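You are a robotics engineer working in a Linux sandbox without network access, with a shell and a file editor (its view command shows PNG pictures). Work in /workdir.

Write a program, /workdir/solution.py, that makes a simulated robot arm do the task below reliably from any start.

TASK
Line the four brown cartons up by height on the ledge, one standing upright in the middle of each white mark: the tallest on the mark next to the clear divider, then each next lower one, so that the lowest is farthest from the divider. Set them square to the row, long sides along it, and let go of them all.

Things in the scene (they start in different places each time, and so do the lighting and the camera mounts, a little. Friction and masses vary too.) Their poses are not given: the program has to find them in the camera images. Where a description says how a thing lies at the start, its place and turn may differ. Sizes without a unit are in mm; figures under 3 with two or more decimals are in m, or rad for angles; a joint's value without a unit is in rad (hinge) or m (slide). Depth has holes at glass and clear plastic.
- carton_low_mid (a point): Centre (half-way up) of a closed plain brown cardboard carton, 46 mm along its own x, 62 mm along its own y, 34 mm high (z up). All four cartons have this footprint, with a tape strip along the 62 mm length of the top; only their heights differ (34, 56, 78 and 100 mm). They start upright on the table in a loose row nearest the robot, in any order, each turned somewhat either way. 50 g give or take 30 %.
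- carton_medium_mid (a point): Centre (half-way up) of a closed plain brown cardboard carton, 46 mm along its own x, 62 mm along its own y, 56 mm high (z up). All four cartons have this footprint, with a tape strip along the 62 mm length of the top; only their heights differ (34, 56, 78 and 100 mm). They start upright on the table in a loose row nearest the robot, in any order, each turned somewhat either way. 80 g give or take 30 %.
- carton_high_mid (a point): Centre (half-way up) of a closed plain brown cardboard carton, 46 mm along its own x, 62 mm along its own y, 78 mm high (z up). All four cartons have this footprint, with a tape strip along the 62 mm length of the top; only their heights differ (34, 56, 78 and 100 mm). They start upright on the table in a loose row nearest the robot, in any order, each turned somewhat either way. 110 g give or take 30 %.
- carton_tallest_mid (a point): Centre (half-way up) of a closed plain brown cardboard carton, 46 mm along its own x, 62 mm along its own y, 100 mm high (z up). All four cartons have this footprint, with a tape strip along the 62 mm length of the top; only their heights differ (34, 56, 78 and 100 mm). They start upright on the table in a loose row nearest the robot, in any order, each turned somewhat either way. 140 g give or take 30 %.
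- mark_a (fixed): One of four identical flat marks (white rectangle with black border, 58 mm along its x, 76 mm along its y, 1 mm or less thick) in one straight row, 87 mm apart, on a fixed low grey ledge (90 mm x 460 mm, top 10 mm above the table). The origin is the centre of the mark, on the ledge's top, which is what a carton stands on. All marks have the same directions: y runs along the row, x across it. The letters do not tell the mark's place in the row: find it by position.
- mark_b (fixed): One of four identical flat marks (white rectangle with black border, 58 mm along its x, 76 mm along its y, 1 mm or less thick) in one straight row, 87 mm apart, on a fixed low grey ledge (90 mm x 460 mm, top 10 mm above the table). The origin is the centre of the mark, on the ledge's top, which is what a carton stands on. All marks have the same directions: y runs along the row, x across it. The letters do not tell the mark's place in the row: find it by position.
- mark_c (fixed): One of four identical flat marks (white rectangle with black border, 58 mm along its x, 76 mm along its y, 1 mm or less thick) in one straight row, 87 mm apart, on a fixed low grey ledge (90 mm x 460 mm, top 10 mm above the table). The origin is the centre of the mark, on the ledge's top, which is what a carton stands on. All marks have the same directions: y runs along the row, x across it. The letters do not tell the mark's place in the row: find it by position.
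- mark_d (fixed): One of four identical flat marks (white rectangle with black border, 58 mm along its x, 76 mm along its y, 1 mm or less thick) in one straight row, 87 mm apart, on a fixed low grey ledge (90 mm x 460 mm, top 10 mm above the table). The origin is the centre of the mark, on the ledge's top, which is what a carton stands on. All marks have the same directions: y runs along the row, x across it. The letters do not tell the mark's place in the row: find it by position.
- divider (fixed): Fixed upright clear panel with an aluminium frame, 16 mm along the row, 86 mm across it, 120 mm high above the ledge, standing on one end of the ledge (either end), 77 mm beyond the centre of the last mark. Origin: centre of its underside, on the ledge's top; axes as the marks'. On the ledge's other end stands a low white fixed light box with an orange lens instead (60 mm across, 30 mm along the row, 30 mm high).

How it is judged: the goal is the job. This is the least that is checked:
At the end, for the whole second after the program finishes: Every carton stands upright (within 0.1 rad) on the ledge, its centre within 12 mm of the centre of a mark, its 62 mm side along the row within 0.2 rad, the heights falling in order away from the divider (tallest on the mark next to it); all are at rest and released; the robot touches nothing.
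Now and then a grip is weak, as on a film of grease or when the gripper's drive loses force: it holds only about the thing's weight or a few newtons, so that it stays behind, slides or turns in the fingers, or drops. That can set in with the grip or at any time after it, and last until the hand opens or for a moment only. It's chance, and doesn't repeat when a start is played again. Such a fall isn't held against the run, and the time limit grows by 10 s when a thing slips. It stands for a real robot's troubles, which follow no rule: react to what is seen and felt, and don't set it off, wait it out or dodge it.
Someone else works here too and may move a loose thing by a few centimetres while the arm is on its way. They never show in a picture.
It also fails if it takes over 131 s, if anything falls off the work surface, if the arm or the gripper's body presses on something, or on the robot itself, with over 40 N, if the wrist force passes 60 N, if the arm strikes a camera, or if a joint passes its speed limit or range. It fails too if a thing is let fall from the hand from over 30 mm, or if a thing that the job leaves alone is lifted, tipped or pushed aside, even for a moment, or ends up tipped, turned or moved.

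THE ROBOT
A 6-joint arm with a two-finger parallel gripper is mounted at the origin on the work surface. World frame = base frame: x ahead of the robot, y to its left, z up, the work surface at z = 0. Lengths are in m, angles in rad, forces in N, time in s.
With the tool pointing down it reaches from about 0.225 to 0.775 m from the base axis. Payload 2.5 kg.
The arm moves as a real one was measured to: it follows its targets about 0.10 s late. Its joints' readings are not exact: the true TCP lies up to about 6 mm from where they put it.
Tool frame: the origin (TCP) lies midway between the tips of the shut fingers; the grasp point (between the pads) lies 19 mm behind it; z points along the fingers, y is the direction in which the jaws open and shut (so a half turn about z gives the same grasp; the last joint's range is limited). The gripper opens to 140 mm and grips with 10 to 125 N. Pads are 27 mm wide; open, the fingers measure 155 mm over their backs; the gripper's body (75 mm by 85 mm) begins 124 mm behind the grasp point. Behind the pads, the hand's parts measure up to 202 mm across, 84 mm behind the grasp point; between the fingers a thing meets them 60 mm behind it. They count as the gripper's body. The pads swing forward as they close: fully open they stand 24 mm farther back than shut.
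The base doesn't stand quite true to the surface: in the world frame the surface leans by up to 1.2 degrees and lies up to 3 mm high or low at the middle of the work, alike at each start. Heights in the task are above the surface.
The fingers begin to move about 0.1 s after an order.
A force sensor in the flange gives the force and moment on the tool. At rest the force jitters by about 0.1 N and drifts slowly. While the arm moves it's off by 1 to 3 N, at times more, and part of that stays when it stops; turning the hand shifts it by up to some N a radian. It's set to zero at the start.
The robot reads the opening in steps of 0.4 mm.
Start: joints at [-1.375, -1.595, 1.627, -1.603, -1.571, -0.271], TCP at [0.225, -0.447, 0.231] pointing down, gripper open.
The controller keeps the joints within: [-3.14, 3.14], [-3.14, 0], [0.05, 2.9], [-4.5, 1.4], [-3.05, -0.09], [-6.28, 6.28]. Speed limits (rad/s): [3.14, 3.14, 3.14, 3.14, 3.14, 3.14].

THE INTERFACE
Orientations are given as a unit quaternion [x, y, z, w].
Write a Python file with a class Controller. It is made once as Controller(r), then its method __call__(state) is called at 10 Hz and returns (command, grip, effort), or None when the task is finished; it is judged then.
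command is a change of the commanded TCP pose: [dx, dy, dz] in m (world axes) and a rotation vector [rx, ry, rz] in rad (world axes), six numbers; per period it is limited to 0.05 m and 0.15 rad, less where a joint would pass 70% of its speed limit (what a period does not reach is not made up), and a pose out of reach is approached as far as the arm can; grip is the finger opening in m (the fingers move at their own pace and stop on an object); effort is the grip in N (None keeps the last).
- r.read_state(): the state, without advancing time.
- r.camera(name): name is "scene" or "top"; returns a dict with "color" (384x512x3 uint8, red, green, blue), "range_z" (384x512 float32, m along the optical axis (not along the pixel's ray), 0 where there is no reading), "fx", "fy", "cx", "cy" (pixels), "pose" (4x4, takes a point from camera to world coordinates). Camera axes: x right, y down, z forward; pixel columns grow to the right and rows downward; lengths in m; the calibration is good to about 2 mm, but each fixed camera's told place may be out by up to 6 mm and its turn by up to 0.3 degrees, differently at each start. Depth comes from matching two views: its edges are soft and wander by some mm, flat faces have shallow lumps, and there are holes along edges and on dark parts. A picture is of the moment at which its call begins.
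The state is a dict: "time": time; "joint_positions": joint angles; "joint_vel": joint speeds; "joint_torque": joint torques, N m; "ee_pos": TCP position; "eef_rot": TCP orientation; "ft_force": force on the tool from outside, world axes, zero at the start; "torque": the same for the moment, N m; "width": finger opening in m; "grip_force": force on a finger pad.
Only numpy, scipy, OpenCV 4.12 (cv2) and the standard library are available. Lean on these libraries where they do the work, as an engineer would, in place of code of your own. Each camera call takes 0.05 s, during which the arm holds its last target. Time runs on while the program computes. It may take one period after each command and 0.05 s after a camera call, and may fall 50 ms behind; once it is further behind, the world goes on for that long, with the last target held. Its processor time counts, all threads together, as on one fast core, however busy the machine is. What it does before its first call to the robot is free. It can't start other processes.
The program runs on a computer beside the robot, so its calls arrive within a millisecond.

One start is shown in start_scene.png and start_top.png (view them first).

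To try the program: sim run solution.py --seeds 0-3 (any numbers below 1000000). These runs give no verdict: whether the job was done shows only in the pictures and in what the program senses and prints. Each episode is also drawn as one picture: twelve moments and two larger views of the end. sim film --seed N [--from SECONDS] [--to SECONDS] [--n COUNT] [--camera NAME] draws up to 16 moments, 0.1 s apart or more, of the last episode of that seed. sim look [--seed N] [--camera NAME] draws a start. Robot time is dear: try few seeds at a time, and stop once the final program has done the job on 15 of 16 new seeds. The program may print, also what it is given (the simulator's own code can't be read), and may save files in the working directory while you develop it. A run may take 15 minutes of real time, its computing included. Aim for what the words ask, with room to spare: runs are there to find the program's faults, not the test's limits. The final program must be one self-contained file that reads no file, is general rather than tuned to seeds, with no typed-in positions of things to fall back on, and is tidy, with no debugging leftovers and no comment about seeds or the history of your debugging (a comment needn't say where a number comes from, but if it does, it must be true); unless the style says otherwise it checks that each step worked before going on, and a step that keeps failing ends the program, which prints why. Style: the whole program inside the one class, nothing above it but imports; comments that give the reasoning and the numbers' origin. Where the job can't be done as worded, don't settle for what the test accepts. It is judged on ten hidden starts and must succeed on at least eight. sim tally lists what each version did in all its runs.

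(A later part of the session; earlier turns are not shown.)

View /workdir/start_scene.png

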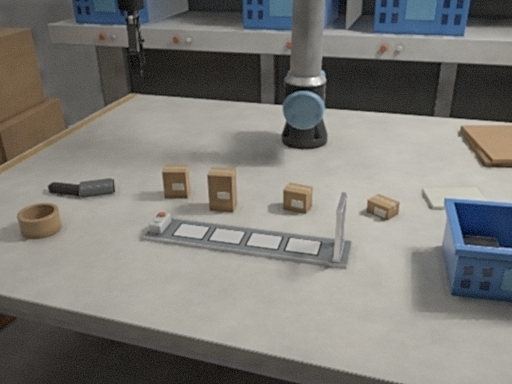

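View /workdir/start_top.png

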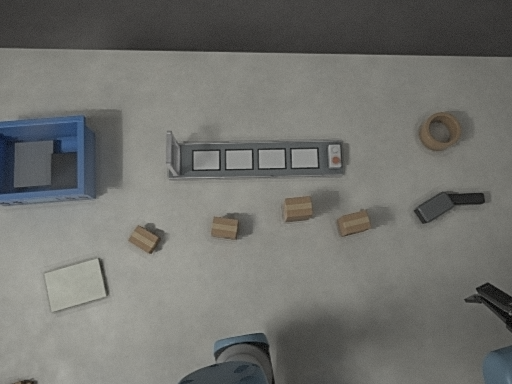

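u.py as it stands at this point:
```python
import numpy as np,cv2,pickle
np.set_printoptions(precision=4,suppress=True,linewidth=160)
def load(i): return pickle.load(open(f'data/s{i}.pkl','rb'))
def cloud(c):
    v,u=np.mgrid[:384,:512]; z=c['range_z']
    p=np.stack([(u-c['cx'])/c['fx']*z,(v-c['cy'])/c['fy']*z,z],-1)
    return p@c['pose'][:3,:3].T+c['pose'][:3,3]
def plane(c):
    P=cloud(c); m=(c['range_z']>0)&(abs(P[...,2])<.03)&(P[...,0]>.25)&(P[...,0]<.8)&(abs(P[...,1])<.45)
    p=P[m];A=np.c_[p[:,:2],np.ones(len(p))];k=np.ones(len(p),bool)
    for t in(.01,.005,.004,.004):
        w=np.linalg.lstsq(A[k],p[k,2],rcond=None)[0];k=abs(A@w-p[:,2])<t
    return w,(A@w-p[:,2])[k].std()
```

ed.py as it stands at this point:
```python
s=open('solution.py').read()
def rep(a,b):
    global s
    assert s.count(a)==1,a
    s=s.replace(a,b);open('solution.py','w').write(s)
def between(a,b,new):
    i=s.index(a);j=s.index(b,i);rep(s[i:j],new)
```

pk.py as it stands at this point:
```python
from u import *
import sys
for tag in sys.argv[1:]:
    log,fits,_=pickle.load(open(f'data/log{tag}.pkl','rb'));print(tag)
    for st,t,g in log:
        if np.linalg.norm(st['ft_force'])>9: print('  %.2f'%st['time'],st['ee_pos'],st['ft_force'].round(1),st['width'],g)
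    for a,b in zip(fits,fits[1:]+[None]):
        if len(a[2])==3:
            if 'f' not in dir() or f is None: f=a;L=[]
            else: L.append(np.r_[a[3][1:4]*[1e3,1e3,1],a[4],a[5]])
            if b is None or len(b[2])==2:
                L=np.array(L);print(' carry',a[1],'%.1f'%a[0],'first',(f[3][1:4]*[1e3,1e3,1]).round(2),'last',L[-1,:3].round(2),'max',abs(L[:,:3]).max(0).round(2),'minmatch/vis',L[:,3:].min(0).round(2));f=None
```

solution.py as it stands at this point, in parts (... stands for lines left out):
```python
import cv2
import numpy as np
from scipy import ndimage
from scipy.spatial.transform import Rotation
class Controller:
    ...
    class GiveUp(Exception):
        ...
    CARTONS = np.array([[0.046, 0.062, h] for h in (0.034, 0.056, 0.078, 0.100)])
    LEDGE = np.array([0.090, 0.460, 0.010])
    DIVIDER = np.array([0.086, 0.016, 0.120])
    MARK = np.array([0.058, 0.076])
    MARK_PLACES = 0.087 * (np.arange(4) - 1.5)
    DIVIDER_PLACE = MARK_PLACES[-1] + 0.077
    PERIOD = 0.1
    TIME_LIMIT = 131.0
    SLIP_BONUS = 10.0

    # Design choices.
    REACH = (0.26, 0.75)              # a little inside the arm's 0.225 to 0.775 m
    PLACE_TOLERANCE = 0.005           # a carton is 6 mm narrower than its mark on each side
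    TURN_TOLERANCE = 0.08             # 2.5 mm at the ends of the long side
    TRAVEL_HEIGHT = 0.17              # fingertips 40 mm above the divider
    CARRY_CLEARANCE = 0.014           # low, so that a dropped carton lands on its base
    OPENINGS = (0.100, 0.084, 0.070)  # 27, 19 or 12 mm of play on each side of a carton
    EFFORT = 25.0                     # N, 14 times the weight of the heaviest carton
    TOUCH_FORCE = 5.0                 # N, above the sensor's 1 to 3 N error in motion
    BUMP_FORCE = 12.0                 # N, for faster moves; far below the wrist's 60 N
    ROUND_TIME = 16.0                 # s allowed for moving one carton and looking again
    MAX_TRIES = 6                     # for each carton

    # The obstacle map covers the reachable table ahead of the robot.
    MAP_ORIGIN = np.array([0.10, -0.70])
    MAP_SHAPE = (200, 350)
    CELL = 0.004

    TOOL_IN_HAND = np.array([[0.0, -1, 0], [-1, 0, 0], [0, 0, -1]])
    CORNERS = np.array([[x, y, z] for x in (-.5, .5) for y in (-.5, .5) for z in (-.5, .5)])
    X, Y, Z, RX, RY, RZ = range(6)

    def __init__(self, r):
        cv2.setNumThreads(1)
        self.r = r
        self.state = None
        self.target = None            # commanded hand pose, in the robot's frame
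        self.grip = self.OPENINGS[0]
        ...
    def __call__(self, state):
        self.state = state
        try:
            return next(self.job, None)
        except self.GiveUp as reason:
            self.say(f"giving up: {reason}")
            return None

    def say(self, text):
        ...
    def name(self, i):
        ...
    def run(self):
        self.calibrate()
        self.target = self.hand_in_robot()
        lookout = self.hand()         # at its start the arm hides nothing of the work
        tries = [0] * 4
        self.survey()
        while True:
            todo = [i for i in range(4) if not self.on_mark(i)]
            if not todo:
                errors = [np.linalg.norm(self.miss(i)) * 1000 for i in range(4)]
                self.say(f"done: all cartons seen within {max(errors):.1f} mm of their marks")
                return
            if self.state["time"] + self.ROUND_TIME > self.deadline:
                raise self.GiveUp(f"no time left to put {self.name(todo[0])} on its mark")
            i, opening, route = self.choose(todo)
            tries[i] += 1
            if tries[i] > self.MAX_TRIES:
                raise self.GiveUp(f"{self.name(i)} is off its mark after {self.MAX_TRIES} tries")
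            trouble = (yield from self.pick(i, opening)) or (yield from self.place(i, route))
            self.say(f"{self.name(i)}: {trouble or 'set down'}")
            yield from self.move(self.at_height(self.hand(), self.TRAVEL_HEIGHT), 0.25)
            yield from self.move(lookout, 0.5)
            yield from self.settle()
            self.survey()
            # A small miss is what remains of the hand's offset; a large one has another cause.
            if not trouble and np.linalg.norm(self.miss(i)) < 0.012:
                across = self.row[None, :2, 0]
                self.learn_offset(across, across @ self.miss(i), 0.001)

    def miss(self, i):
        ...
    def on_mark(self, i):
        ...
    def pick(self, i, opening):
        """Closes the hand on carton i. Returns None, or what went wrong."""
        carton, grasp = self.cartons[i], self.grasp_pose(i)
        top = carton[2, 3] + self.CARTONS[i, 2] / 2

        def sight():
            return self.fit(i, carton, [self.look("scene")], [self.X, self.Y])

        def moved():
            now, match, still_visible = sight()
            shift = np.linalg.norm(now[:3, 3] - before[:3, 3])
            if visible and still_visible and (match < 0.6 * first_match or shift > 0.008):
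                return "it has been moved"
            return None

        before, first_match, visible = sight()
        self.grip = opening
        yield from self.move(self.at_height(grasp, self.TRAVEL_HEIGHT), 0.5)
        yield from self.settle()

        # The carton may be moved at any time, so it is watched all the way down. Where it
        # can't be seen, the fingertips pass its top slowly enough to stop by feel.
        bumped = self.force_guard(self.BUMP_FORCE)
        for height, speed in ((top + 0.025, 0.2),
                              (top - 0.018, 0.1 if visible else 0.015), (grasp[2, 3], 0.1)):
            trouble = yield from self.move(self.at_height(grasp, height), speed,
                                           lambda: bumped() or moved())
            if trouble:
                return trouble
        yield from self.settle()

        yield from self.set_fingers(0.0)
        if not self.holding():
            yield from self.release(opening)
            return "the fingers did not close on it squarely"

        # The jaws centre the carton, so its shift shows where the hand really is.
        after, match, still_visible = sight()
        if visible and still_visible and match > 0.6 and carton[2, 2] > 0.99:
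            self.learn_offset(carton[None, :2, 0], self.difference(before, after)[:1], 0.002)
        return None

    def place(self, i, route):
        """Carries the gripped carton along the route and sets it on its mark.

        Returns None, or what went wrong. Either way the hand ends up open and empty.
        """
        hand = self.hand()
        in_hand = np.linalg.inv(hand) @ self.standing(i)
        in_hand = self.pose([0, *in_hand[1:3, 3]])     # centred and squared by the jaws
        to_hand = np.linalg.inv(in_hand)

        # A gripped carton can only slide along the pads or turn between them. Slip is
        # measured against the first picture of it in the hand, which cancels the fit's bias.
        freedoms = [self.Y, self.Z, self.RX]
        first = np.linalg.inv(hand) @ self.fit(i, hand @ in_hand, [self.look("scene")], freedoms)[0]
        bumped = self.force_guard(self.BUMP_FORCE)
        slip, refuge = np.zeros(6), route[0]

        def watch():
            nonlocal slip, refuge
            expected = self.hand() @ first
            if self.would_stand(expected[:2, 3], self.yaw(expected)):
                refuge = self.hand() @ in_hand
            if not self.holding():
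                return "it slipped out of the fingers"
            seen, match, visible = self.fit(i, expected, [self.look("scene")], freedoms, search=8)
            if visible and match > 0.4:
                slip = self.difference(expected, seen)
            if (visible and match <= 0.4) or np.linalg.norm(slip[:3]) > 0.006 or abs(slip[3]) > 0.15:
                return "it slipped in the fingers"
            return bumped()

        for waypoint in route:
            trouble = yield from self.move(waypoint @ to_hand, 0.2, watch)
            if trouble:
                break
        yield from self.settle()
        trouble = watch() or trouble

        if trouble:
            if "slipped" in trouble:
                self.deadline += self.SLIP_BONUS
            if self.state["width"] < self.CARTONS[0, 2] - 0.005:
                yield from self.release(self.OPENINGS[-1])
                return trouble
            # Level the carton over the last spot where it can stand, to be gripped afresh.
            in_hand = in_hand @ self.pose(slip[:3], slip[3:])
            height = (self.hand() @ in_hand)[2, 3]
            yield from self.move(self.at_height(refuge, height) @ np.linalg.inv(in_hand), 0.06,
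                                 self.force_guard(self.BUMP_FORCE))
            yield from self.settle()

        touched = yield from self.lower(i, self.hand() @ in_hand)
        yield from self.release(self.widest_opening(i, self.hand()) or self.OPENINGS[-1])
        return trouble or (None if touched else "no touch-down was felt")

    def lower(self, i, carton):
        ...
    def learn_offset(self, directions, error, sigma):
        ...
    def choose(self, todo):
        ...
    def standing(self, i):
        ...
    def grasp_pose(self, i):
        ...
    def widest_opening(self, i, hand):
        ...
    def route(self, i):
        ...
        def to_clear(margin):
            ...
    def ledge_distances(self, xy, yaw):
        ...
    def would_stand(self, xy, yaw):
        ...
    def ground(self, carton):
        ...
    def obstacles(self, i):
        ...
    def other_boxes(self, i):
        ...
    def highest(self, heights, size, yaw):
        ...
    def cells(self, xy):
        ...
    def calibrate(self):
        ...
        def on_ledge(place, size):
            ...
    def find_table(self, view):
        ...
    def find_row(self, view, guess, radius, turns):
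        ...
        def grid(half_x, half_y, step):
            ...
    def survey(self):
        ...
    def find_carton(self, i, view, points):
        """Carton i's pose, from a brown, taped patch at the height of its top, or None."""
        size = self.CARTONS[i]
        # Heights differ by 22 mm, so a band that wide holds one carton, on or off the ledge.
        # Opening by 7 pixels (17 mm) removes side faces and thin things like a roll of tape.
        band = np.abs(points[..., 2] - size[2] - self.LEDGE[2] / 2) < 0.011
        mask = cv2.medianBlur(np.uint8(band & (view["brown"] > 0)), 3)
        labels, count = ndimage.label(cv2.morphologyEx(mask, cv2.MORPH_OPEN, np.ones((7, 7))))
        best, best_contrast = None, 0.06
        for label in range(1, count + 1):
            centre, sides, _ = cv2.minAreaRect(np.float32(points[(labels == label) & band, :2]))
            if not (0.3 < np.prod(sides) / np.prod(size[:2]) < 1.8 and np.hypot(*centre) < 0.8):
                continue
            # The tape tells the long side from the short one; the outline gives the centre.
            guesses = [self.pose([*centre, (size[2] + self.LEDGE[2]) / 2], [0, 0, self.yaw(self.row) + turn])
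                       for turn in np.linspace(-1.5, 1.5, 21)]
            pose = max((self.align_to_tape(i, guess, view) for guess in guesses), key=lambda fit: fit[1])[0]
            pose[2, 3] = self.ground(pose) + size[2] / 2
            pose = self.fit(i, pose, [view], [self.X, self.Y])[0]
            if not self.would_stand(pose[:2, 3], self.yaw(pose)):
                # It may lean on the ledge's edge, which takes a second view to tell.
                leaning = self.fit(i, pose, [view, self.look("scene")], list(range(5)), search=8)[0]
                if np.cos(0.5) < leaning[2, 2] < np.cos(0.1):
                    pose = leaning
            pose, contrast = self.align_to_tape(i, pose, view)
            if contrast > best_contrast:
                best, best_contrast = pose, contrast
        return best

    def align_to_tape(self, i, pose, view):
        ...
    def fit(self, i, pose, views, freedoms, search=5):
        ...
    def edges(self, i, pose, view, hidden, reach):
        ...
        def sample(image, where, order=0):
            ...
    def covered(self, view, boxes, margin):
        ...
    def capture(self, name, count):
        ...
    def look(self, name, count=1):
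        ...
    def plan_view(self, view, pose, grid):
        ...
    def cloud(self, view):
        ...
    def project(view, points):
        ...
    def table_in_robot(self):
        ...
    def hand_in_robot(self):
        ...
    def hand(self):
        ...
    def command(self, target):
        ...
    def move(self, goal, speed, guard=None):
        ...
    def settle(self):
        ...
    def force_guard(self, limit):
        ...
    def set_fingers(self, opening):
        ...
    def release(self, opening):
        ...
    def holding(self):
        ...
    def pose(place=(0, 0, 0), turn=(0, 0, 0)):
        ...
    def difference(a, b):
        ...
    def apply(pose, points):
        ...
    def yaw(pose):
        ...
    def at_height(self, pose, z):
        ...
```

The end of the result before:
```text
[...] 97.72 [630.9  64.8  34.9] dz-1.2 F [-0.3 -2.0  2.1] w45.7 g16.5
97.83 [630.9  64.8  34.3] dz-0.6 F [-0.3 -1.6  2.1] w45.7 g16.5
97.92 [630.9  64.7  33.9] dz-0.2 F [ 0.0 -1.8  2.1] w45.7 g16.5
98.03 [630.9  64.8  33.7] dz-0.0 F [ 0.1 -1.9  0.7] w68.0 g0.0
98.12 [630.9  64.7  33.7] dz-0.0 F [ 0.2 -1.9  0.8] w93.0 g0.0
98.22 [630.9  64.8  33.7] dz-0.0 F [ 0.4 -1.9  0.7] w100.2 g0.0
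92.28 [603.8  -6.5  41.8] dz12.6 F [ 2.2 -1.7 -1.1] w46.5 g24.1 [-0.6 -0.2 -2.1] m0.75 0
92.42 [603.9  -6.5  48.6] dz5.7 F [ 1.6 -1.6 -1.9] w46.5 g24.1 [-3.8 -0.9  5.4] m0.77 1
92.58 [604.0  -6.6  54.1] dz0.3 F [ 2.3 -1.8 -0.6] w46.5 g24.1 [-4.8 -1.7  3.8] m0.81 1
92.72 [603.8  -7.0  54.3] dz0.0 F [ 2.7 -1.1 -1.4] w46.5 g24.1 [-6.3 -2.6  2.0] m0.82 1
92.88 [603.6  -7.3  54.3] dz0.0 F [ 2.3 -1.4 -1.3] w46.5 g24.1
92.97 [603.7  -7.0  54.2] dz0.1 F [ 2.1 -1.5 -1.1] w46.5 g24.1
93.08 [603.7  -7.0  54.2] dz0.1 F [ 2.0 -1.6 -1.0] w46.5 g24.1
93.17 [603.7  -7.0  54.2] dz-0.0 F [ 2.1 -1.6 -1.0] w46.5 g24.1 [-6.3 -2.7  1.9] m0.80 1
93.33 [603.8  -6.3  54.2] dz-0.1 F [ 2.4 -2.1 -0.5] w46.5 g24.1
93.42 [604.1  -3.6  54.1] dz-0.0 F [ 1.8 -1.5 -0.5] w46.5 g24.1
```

```bash
cd /workdir; cat > off3.py <<'E'
from u import *
from solution import Controller
S=pickle.load(open('/tmp/S.pkl','rb'));c=Controller(None);R=[]
for tag in(3504,3654,6329,1539):
    _,V,cart,goals,row,div=[s for s in S if s[0]==tag][-1];v=V[0];v['grey']=v['color'].mean(2);T=[]
    for i in range(4):
        x,y=np.mgrid[-200:200,-225:225]*-.0002
        p=c.plan_view(v,goals[i],np.dstack([x,y,x*0+c.CARTONS[i,2]/2]));im=np.dstack([np.uint8(np.clip(p*2.2-70,0,255))]*3)
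        im[[85,165,235,315],::4]=(0,0,255);im[::4,[70,380]]=(0,0,255);T.append(im)
    R.append(np.hstack(T))
cv2.imwrite('a.png',np.vstack(R))
E
python3 off3.py
```

View /workdir/a.png

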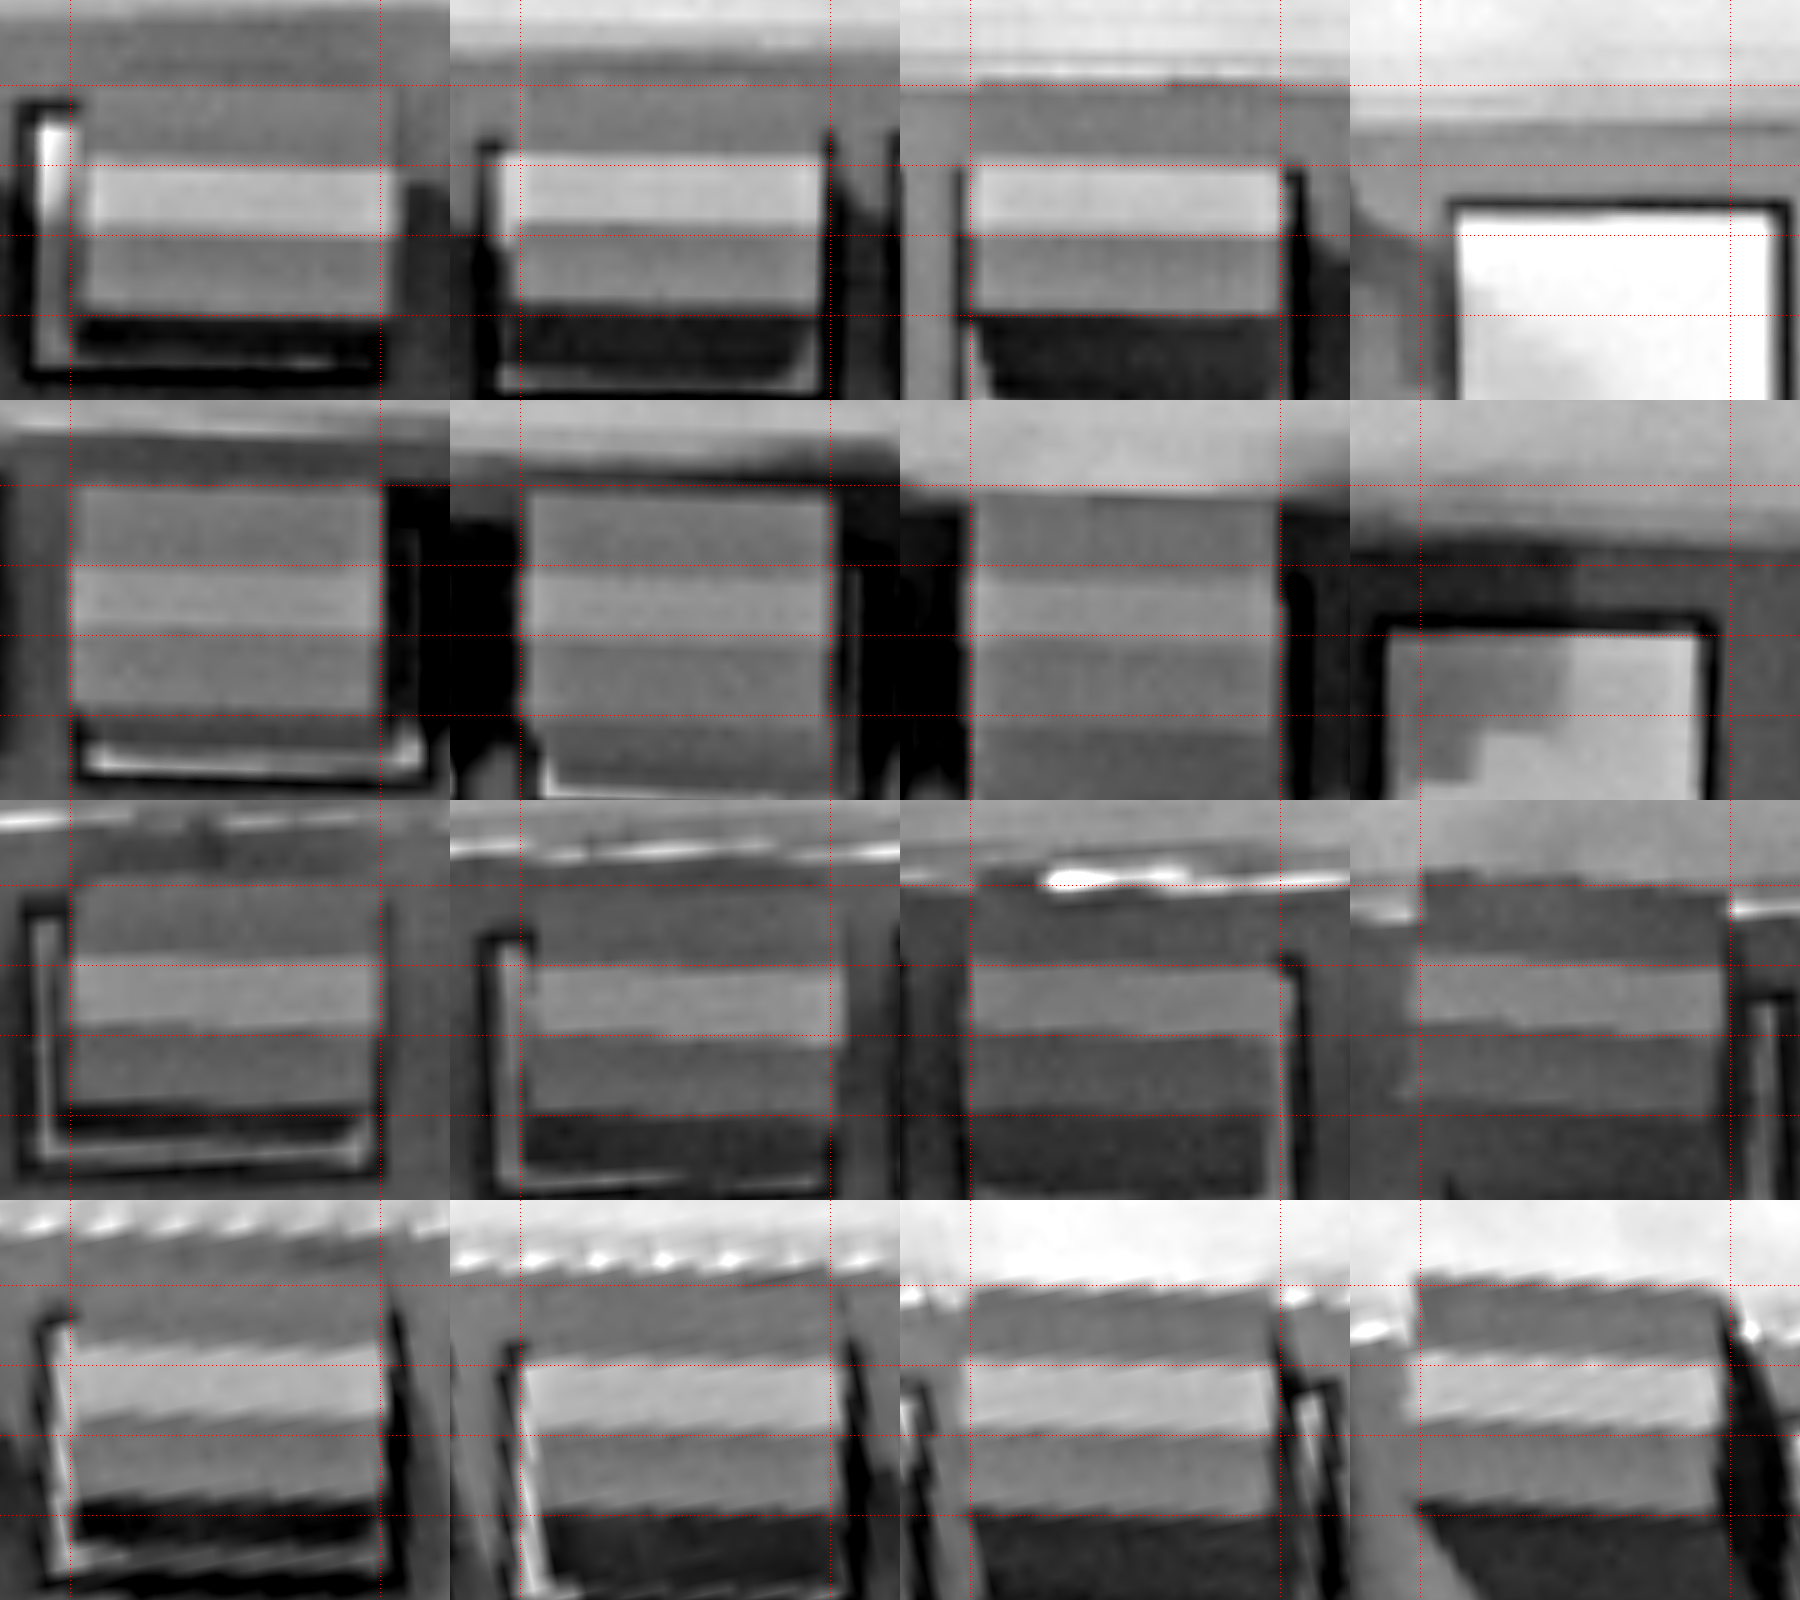

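```bash
cd /workdir; cat > off4.py <<'E'
from u import *
from solution import Controller
S=pickle.load(open('/tmp/S.pkl','rb'));c=Controller(None);R=[]
for tag in(3654,6329,1539):
    _,V,cart,goals,row,div=[s for s in S if s[0]==tag][0]
    for v in V:
        v['grey']=v['color'].mean(2)
        x,y=np.mgrid[-165:165,-800:800]*-.000333
        p=c.plan_view(v,row,np.dstack([x,y,x*0+.005]));im=np.dstack([np.uint8(np.clip(p*1.6-40,0,255))]*3)
        im[[30,78,252,300],::3]=(0,0,255)
        for m in c.MARK_PLACES: im[::3,np.int32(800+3000*(m+np.array([-.038,.038])))]=(0,0,255)
        R.append(im)
cv2.imwrite('a.png',np.vstack(R))
E
python3 off4.py
```

View /workdir/a.png

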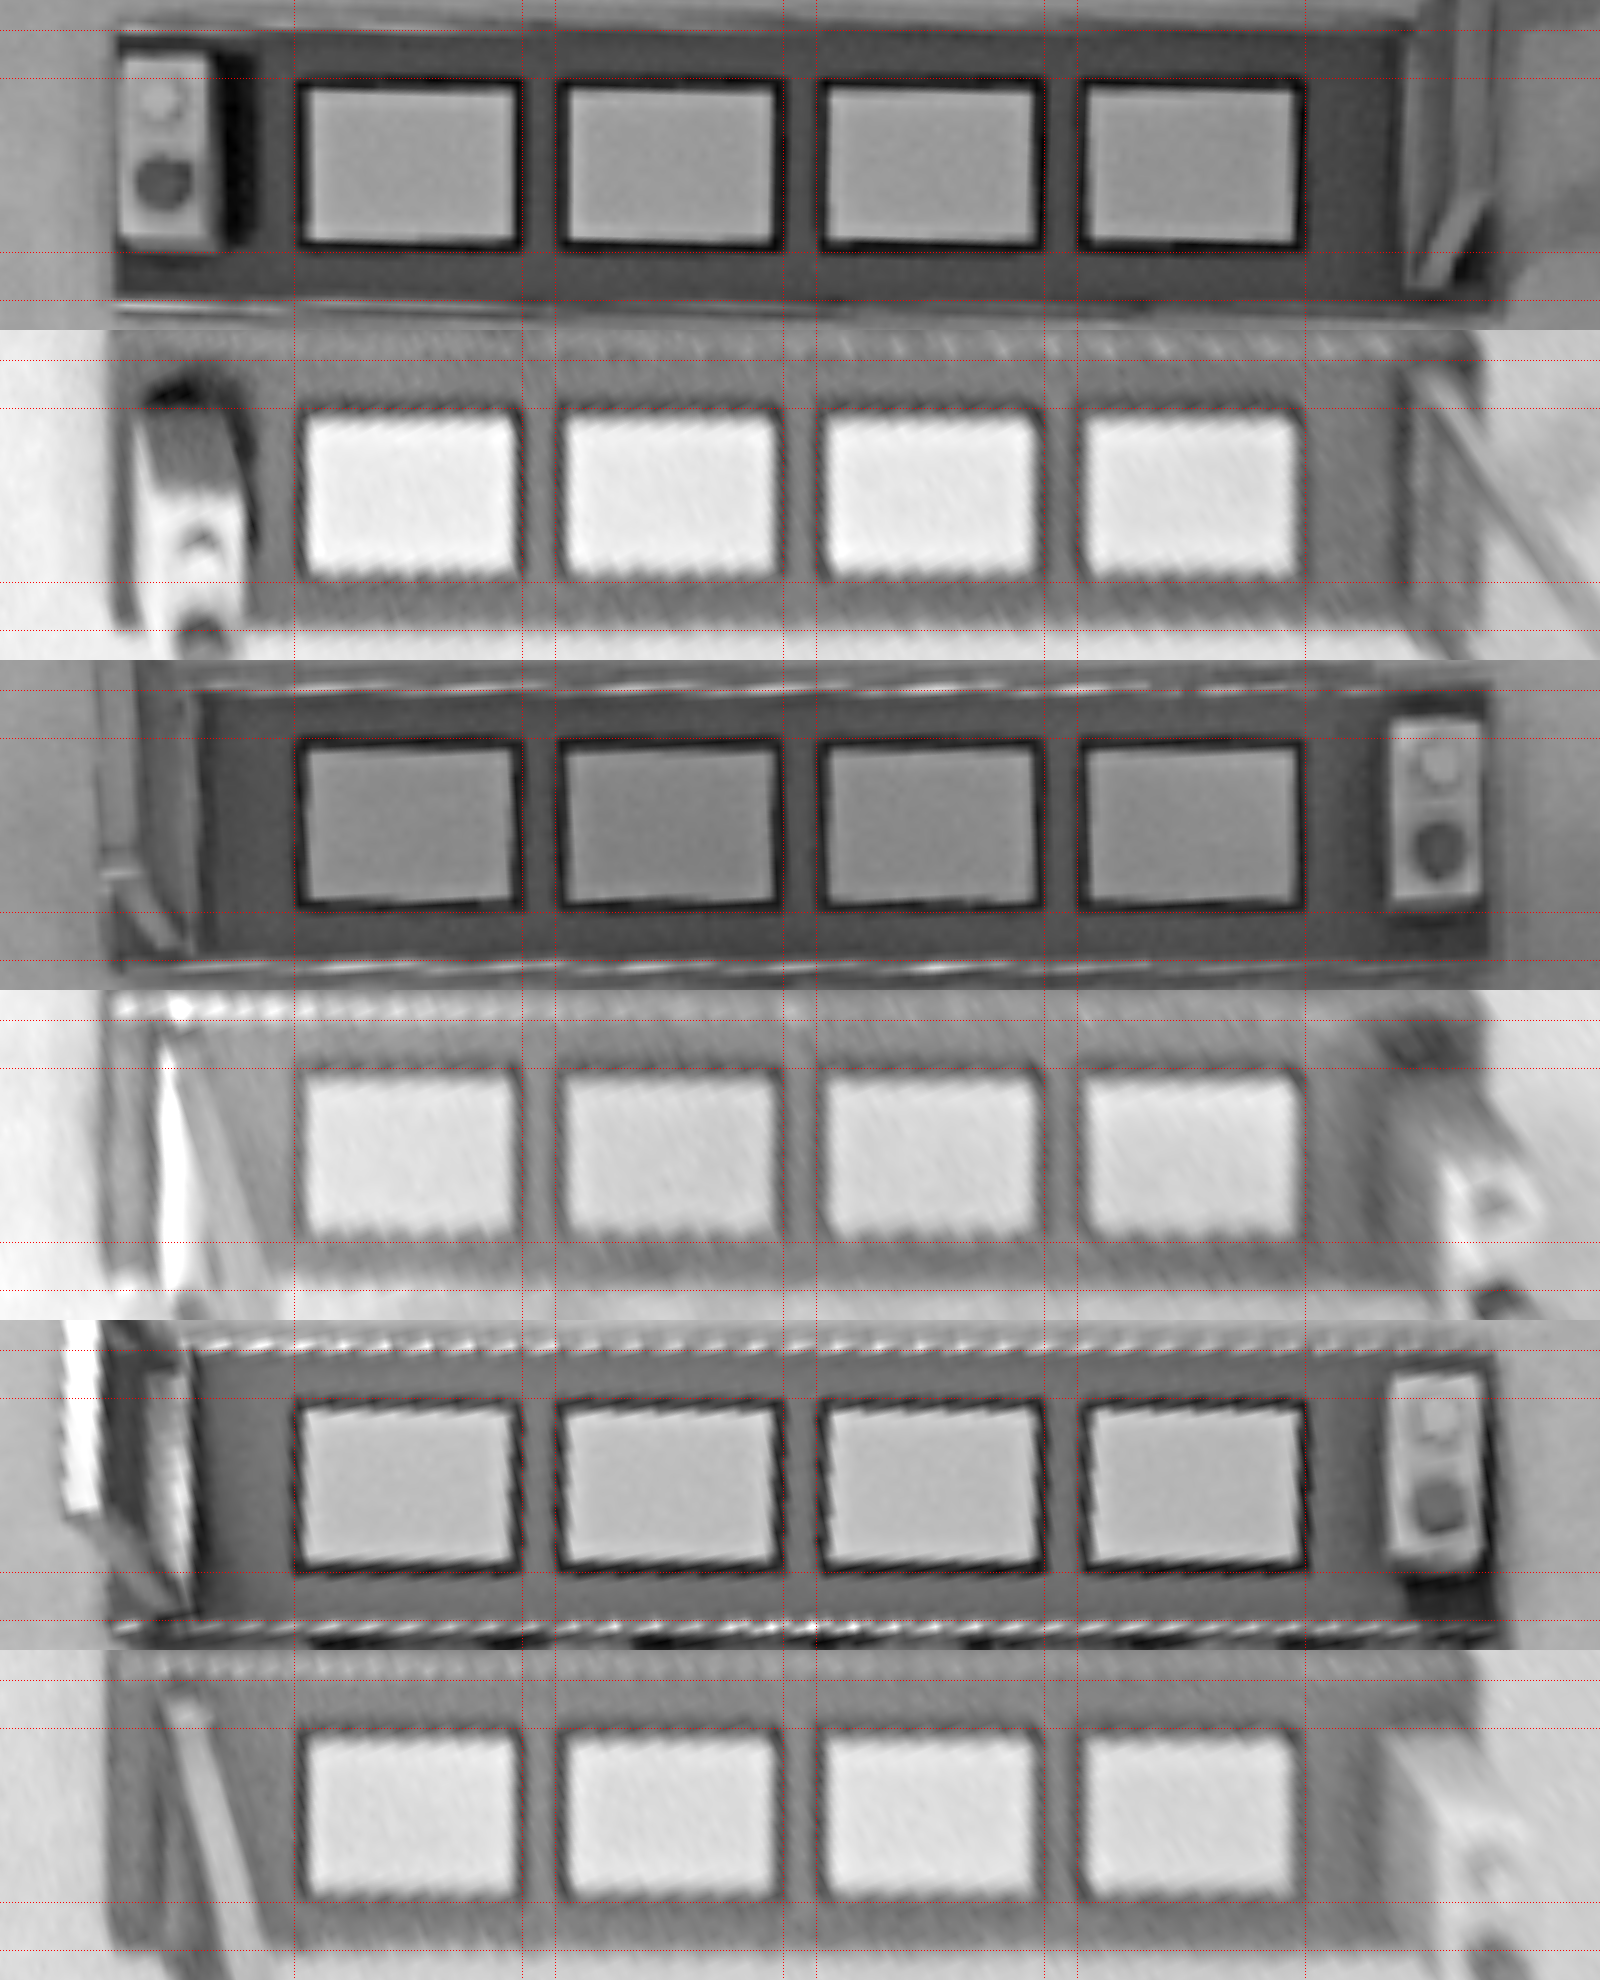

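```bash
cd /workdir; python3 - <<'E'
from ed import *
rep("TURN_TOLERANCE = 0.08             # 2.5 mm at the ends of the long side","TURN_TOLERANCE = 0.1              # 3 mm, about a pixel, at the ends of the long side")
rep("ROUND_TIME = 16.0                 # s allowed for moving one carton and looking again","ROUND_TIME = 15.0                 # s allowed for moving one carton and looking again")
between("            trouble = (yield from self.pick(","            self.say(f\"{self.name(i)}: ","""            trouble = yield from self.pick(i, opening, by_feel=i in ill_seen)
            if not trouble:
                trouble = yield from self.place(i, route)
""")
rep("        tries = [0] * 4\n","        tries = [0] * 4\n        ill_seen = set()              # cartons the scene camera has wrongly shown as moved\n")
rep("""            self.survey()
            # A small""","""            was_at = self.cartons[i][:2, 3]
            self.survey()
            if trouble == self.MOVED and np.linalg.norm(self.cartons[i][:2, 3] - was_at) < 0.003:
                ill_seen.add(i)
            # A small""")
rep("""            was_at = self.cartons[i][:2, 3]
            self.survey()
            if trouble == self.MOVED and np.linalg.norm(self.cartons[i][:2, 3] - was_at) < 0.003:
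""","""            before = self.cartons
            self.survey()
            shifts = [np.linalg.norm((self.cartons[j] - before[j])[:2, 3]) for j in range(4)]
            if trouble == self.MOVED and max(shifts) < 0.003:
""")
rep("ill_seen = set()              # cartons the scene camera has wrongly shown as moved","ill_seen = set()              # cartons whose approach a false alarm has broken off")
rep("""    X, Y, Z, RX, RY, RZ = range(6)
""","""    X, Y, Z, RX, RY = range(5)        # freedoms of a pose: shifts, then turns

    MOVED = "a carton has been moved"
    SLIPPED = "it slipped in the fingers"
    LOST = "it slipped out of the fingers"
""")
rep("""leaning = self.fit(i, pose, [view, self.look("scene")], list(range(5)), search=8)[0]""","""leaning = self.fit(i, pose, [view, self.look("scene")],
                                   [self.X, self.Y, self.Z, self.RX, self.RY], search=8)[0]""")
between("    def pick(","        yield from self.set_fingers(0.0)",'''    def pick(self, i, opening, by_feel):
        """Closes the hand on carton i. Returns None, or what went wrong."""
        carton, grasp = self.cartons[i], self.grasp_pose(i)
        top = carton[2, 3] + self.CARTONS[i, 2] / 2

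        def sight(which):
            view = self.look("scene")
            return {j: self.fit(j, self.cartons[j], [view], [self.X, self.Y]) for j in which}

        def moved(which):
            for j, (now, match, in_view) in sight(set(which) & watchable).items():
                shift = np.linalg.norm((now - first[j][0])[:3, 3])
                if in_view and (match < 0.6 * first[j][1] or shift > 0.008):
                    return self.MOVED
            return None

        first = sight(range(4))
        watchable = {j for j, (_, _, in_view) in first.items() if in_view and not by_feel}
        self.grip = opening
        yield from self.move(self.at_height(grasp, self.TRAVEL_HEIGHT), 0.5)
        yield from self.settle()
        if moved(range(4)):           # the grasp and the route depend on the others too
            return self.MOVED

        # The carton may be moved at any time, so it is watched all the way down. Where it
        # can't be seen, the fingertips pass its top slowly enough to stop by feel.
        bumped = self.force_guard(self.BUMP_FORCE)
        for height, speed in ((top + 0.020, 0.2),
                              (top - 0.018, 0.1 if i in watchable else 0.02), (grasp[2, 3], 0.1)):
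            trouble = yield from self.move(self.at_height(grasp, height), speed,
                                           lambda: bumped() or moved([i]))
            if trouble:
                return trouble
        yield from self.settle()

''')
between("        after, match, still_visible = sight()","        return None\n\n    def place",'''        after, match, in_view = sight([i])[i]
        if i in watchable and in_view and match > 0.6 and carton[2, 2] > 0.999:
            self.learn_offset(carton[None, :2, 0], self.difference(first[i][0], after)[:1], 0.003)
''')
rep("""        first = np.linalg.inv(hand) @ self.fit(i, hand @ in_hand, [self.look("scene")], freedoms)[0]
""","""        seen, _, in_view = self.fit(i, hand @ in_hand, [self.look("scene")], freedoms)
        first = np.linalg.inv(hand) @ seen if in_view else in_hand
""")
rep('''                return "it slipped out of the fingers"''','''                return self.LOST''')
rep('''                return "it slipped in the fingers"''','''                return self.SLIPPED''')
rep('if "slipped" in trouble:','if trouble in (self.SLIPPED, self.LOST):')
t=open('tail.txt').read()
t=t[:t.index("    def refine")].replace("v['dark']","v['fingers']").replace("        super().survey()\n        s.ims.append((s.lastviews,dict(s.cartons),s.goals,s.row,s.divider))\n","        super().survey()\n")
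t+="""    def look(s,n,count=1):
        v=super().look(n,count)
        if not s.cartons: s.ims=s.ims[-14:]+[(n,s.state,{**{k:v[k] for k in('range_z','fx','fy','cx','cy','pose')},'color':np.float16(v['color'])},s.white,s.goals,s.row,s.divider)]
        return v
"""
open('tail.txt','w').write(t)
E
cat solution.py tail.txt > dev.py; (sim run dev.py --seeds 4;sim run dev.py --seeds 6-10) | grep -v learn
```

```text
seed 4: ran (51.55 s, 1.05 s of it while the program computed)
  peaks (forces smoothed over 0.04 s; joint_speed as a share of its limit): {'wrist_N': 14.48, 'joint_speed': 0.61}
  printed:
       survey {}
    tag 2156
    [ 11.5 s] the 34 mm carton: set down
       survey {0: ([2.5, -2.6], [0.0])}
    [ 23.7 s] the 56 mm carton: set down
       survey {0: ([2.6, -2.3], [0.0]), 1: ([0.2, 0.1], [-0.02])}
    [ 35.7 s] the 78 mm carton: set down
       survey {0: ([2.5, -2.2], [0.01]), 1: ([0.2, -0.2], [-0.03]), 2: ([-0.9, 0.4], [-0.02])}
    [ 47.7 s] the 100 mm carton: set down
       survey {0: ([2.6, -2.4], [0.0]), 1: ([0.2, -0.1], [-0.03]), 2: ([-0.9, 0.2], [-0.02]), 3: ([-0.2, 0.4], [-0.01])}
    [ 50.0 s] done: all cartons seen within 3.5 mm of their marks
seed 4 drawn, picture: /workdir/pics/film_17_4.png
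1 run
seed 6: ran (55.38 s, 0.97 s of it while the program computed)
  peaks (forces smoothed over 0.04 s; joint_speed as a share of its limit): {'wrist_N': 11.58, 'joint_speed': 0.65}
  printed:
       survey {}
    tag 6329
    [ 10.7 s] the 34 mm carton: set down
       survey {0: ([2.2, 0.1], [-0.03])}
    [ 25.1 s] the 56 mm carton: set down
       survey {0: ([2.3, 0.1], [-0.02]), 1: ([0.1, -2.5], [-0.03])}
    [ 37.5 s] the 78 mm carton: set down
       survey {0: ([2.2, 0.1], [-0.02]), 1: ([0.3, -2.3], [-0.02]), 2: ([0.7, 2.1], [-0.02])}
    [ 51.2 s] the 100 mm carton: set down
       survey {0: ([2.4, 0.1], [-0.02]), 1: ([0.3, -2.4], [-0.01]), 2: ([0.8, 2.6], [-0.01]), 3: ([1.0, 2.1], [-0.02])}
    [ 53.9 s] done: all cartons seen within 2.7 mm of their marks
seed 7: ran (55.85 s, 0.9 s of it while the program computed)
  peaks (forces smoothed over 0.04 s; joint_speed as a share of its limit): {'wrist_N': 10.71, 'joint_speed': 0.67}
  printed:
       survey {}
    tag 1539
    [ 10.6 s] the 34 mm carton: set down
       survey {0: ([3.1, -3.5], [-0.02])}
    [ 24.6 s] the 56 mm carton: set down
       survey {0: ([3.1, -3.4], [-0.02]), 1: ([0.2, -4.6], [-0.01])}
    [ 37.7 s] the 100 mm carton: set down
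       survey {0: ([3.1, -3.5], [-0.03]), 1: ([0.2, -4.6], [-0.02]), 3: ([1.2, 3.4], [-0.02])}
    [ 51.6 s] the 78 mm carton: set down
       survey {0: ([3.1, -3.4], [-0.03]), 1: ([0.2, -4.6], [-0.02]), 2: ([1.2, 3.4], [-0.02]), 3: ([1.3, 3.4], [-0.03])}
    [ 54.3 s] done: all cartons seen within 4.6 mm of their marks
seed 8: ran (67.06 s, 1.26 s of it while the program computed)
  peaks (forces smoothed over 0.04 s; joint_speed as a share of its limit): {'wrist_N': 10.33, 'joint_speed': 0.61}; upsets: ['carton_low was moved 16 mm at 2.0 s']
  printed:
       survey {}
    tag 472
    [  2.5 s] the 34 mm carton: a carton has been moved
       survey {}
    [ 15.2 s] the 34 mm carton: it slipped in the fingers
       survey {0: ([6.6, -5.3], [-0.03])}
    [ 26.1 s] the 34 mm carton: set down
       survey {0: ([2.0, 0.5], [-0.02])}
    [ 38.7 s] the 56 mm carton: set down
       survey {0: ([1.9, 0.7], [-0.02]), 1: ([-0.3, -1.3], [-0.01])}
    [ 53.1 s] the 100 mm carton: set down
       survey {0: ([2.0, 0.4], [-0.02]), 1: ([-0.3, -1.1], [-0.01]), 3: ([-1.1, -7.0], [-0.04])}
    [ 63.2 s] the 100 mm carton: set down
       survey {0: ([1.8, 1.7], [-0.03]), 1: ([-0.3, -0.9], [-0.0]), 3: ([-0.1, -0.2], [0.01])}
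    [ 65.5 s] giving up: each remaining carton has no room for the fingers or a blocked mark
seed 9: ran (79.77 s, 1.52 s of it while the program computed)
  peaks (forces smoothed over 0.04 s; joint_speed as a share of its limit): {'wrist_N': 8.14, 'joint_speed': 0.62}; upsets: ['carton_low was moved 22 mm at 2.3 s']
  printed:
       survey {}
    tag 1716
    [  2.8 s] the 34 mm carton: a carton has been moved
       survey {}
    [ 14.0 s] the 34 mm carton: set down
       survey {0: ([5.1, -2.8], [-0.01])}
    [ 24.9 s] the 34 mm carton: set down
       survey {0: ([0.1, 2.2], [-0.01])}
    [ 39.8 s] the 56 mm carton: set down
       survey {0: ([0.4, 1.1], [-0.0]), 1: ([0.3, -5.6], [-0.02])}
    [ 50.7 s] the 56 mm carton: set down
       survey {0: ([0.3, 1.1], [-0.01]), 1: ([-0.3, 4.8], [0.01])}
    [ 63.4 s] the 78 mm carton: set down
       survey {0: ([0.4, 1.1], [-0.0]), 1: ([-0.2, 4.1], [0.0]), 2: ([0.3, -0.9], [-0.04])}
    [ 75.8 s] the 100 mm carton: set down
       survey {0: ([0.3, 1.0], [-0.0]), 1: ([0.1, 1.1], [-0.0]), 2: ([0.4, -1.5], [-0.05]), 3: ([-0.8, -1.8], [-0.03])}
    [ 78.2 s] done: all cartons seen within 2.0 mm of their marks
seed 10: ran (90.33 s, 1.73 s of it while the program computed)
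  peaks (forces smoothed over 0.04 s; joint_speed as a share of its limit): {'wrist_N': 8.8, 'joint_speed': 0.59}
  printed:
       survey {}
    tag 7355
    [ 12.2 s] the 34 mm carton: set down
       survey {0: ([4.5, -6.4], [-0.04])}
    [ 22.2 s] the 34 mm carton: set down
       survey {0: ([0.5, -0.4], [0.01])}
    [ 37.0 s] the 56 mm carton: set down
       survey {0: ([0.4, -2.5], [0.01]), 1: ([0.0, -8.9], [-0.01])}
    [ 47.5 s] the 56 mm carton: set down
       survey {0: ([0.7, 0.4], [0.0]), 1: ([-0.2, -1.7], [0.0])}
    [ 60.2 s] the 78 mm carton: set down
       survey {0: ([0.7, 1.0], [0.01]), 1: ([-0.2, -1.2], [-0.0]), 2: ([1.4, 1.7], [-0.02])}
    [ 75.2 s] the 100 mm carton: set down
       survey {0: ([0.8, 1.8], [0.01]), 1: ([-0.2, -1.5], [0.0]), 2: ([1.5, 2.6], [-0.02]), 3: ([2.6, 5.1], [-0.03])}
    [ 86.1 s] the 100 mm carton: set down
       survey {0: ([0.6, 0.5], [0.0]), 1: ([-0.3, -1.5], [-0.0]), 2: ([1.5, 2.8], [-0.02]), 3: ([0.2, -0.1], [-0.0])}
    [ 88.8 s] done: all cartons seen within 3.2 mm of their marks
seed 6 drawn, picture: /workdir/pics/film_22_6.png
seed 7 drawn, picture: /workdir/pics/film_22_7.png
seed 8 drawn, picture: /workdir/pics/film_22_8.png
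seed 9 drawn, picture: /workdir/pics/film_22_9.png
seed 10 drawn, picture: /workdir/pics/film_22_10.png
5 run
```

```bash
cd /workdir; python3 pk.py 2156 6329 1539 472 1716 7355 | grep -v '^  '; cat > off5.py <<'E'
from u import *
from solution import Controller
def replay(tag):
    ims=pickle.load(open(f'data/log{tag}.pkl','rb'))[2]
    for n,st,v,white,goals,row,div in ims:
        if n!='top': continue
        class R:
            def camera(s,n): return v
        c=Controller(R());c.state=st;c.white=white;c.goals,c.row,c.divider=goals,row,div;c.camera_pose={'top':v['pose'],'scene':v['pose']}
        c.survey();yield c
if __name__=='__main__':
    c=list(replay(472))[-1]
    print(c.cartons[2][:3,3],c.yaw(c.cartons[2]),c.difference(c.divider,c.cartons[2]),c.widest_opening(2,c.grasp_pose(2)))
E
python3 off5.py
```

View /workdir/pics/film_22_8.png

```text
2156
 carry 0 9.0 first [-0.35 -2.75 -0.04] last [-4.27 -0.71 -0.02] max [4.35 1.48 0.06] minmatch/vis [0.68 1.  ]
 carry 1 21.9 first [ 0.03 -0.71 -0.04] last [-2.68 -4.63 -0.04] max [3.07 4.89 0.04] minmatch/vis [0.9 1. ]
 carry 2 33.2 first [-0.3   0.92 -0.01] last [-0.81 -1.17  0.  ] max [0.86 2.03 0.03] minmatch/vis [0.87 1.  ]
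 carry 3 45.3 first [-2.3   0.41  0.01] last [-0.62 -2.   -0.01] max [3.01 2.82 0.04] minmatch/vis [0.86 1.  ]
6329
 carry 0 8.0 first [ 0.2  -2.07 -0.02] last [-2.88 -1.42 -0.02] max [3.03 2.34 0.05] minmatch/vis [0.73 1.  ]
 carry 1 22.4 first [-0.09 -0.82 -0.04] last [-3.86 -0.26 -0.03] max [3.86 1.39 0.07] minmatch/vis [0.86 1.  ]
 carry 2 35.0 first [ 0.57  0.11 -0.01] last [-1.49 -2.15  0.  ] max [1.49 2.48 0.04] minmatch/vis [0.87 1.  ]
 carry 3 48.9 first [-0.21 -0.16 -0.02] last [ 0.06 -3.42  0.02] max [2.38 3.88 0.03] minmatch/vis [0.93 1.  ]
1539
 carry 0 8.0 first [-4.33 -3.25 -0.01] last [ 2.02 -0.06  0.02] max [2.09 2.45 0.06] minmatch/vis [0.67 1.  ]
 carry 1 22.1 first [-4.86 -2.24 -0.01] last [ 0.83  0.02 -0.01] max [1.53 1.9  0.06] minmatch/vis [0.78 1.  ]
 carry 3 35.1 first [ 1.06 -2.09  0.01] last [-0.84  0.36 -0.02] max [1.35 1.04 0.03] minmatch/vis [0.93 1.  ]
 carry 2 49.2 first [ 2.43  0.25 -0.  ] last [-1.41 -2.54 -0.03] max [1.41 4.74 0.05] minmatch/vis [0.86 1.  ]
472
 carry 0 11.5 first [-7.62 -6.56 -0.03] last [5.95 2.28 0.01] max [5.95 2.65 0.07] minmatch/vis [0.57 1.  ]
 carry 0 23.6 first [-2.04 -0.62 -0.01] last [ 0.52 -2.08 -0.03] max [0.52 2.08 0.03] minmatch/vis [0.73 1.  ]
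 carry 1 36.1 first [-1.41 -4.37  0.04] last [-0.36  3.53 -0.1 ] max [0.82 5.22 0.1 ] minmatch/vis [0.83 1.  ]
 carry 3 50.9 first [-2.76 -0.78  0.03] last [-3.37 -0.13 -0.04] max [3.37 4.71 0.07] minmatch/vis [0.85 1.  ]
 carry 3 60.8 first [-0.86  1.62  0.02] last [-0.05 -3.56 -0.02] max [0.3  3.56 0.03] minmatch/vis [0.84 1.  ]
1716
 carry 0 12.1 first [-3.37 -3.66  0.02] last [ 0.08 -4.52 -0.02] max [1.09 5.51 0.05] minmatch/vis [0.71 1.  ]
 carry 0 22.4 first [ 0.49 -1.68 -0.07] last [-0.05 -2.28  0.02] max [0.22 2.28 0.06] minmatch/vis [0.8 1. ]
 carry 1 37.3 first [-1.69 -1.74 -0.04] last [-2.51 -0.52 -0.01] max [2.51 3.23 0.06] minmatch/vis [0.89 1.  ]
 carry 1 48.2 first [ 0.87 -1.55 -0.03] last [ 0.07 -0.99 -0.  ] max [0.35 1.08 0.02] minmatch/vis [0.93 1.  ]
 carry 2 60.7 first [1.02 1.26 0.  ] last [-0.22 -2.29 -0.03] max [0.35 3.49 0.03] minmatch/vis [0.85 1.  ]
 carry 3 73.7 first [ 0.03 -0.51  0.  ] last [ 0.24 -3.95 -0.01] max [1.73 4.72 0.03] minmatch/vis [0.9 1. ]
7355
 carry 0 9.7 first [-5.01 -3.44 -0.1 ] last [-4.2  -1.55  0.07] max [4.2  2.14 0.12] minmatch/vis [0.62 1.  ]
 carry 0 19.8 first [-1.25 -2.36  0.07] last [ 0.61  0.03 -0.08] max [0.72 0.81 0.09] minmatch/vis [0.62 1.  ]
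 carry 1 34.6 first [-7.24 -1.42 -0.08] last [-3.53 -1.25  0.07] max [3.54 2.48 0.08] minmatch/vis [0.8 1. ]
 carry 1 45.0 first [-2.14 -1.03 -0.  ] last [ 0.52 -0.57 -0.01] max [0.52 0.68 0.03] minmatch/vis [0.91 1.  ]
 carry 2 57.6 first [-1.46  1.27 -0.01] last [-0.74 -1.98 -0.01] max [1.12 2.53 0.02] minmatch/vis [0.86 1.  ]
 carry 3 72.3 first [1.09 2.01 0.03] last [-0.84 -2.58 -0.03] max [2.6  2.91 0.04] minmatch/vis [0.77 1.  ]
 carry 3 83.6 first [-4.37 -0.47 -0.  ] last [-0.13 -0.98 -0.  ] max [0.21 1.16 0.01] minmatch/vis [0.92 1.  ]
[ 0.4916 -0.2314  0.039 ] 0.30721655832010497 [-0.1018 -0.0195 -0.031   0.      0.      0.207 ] None
```

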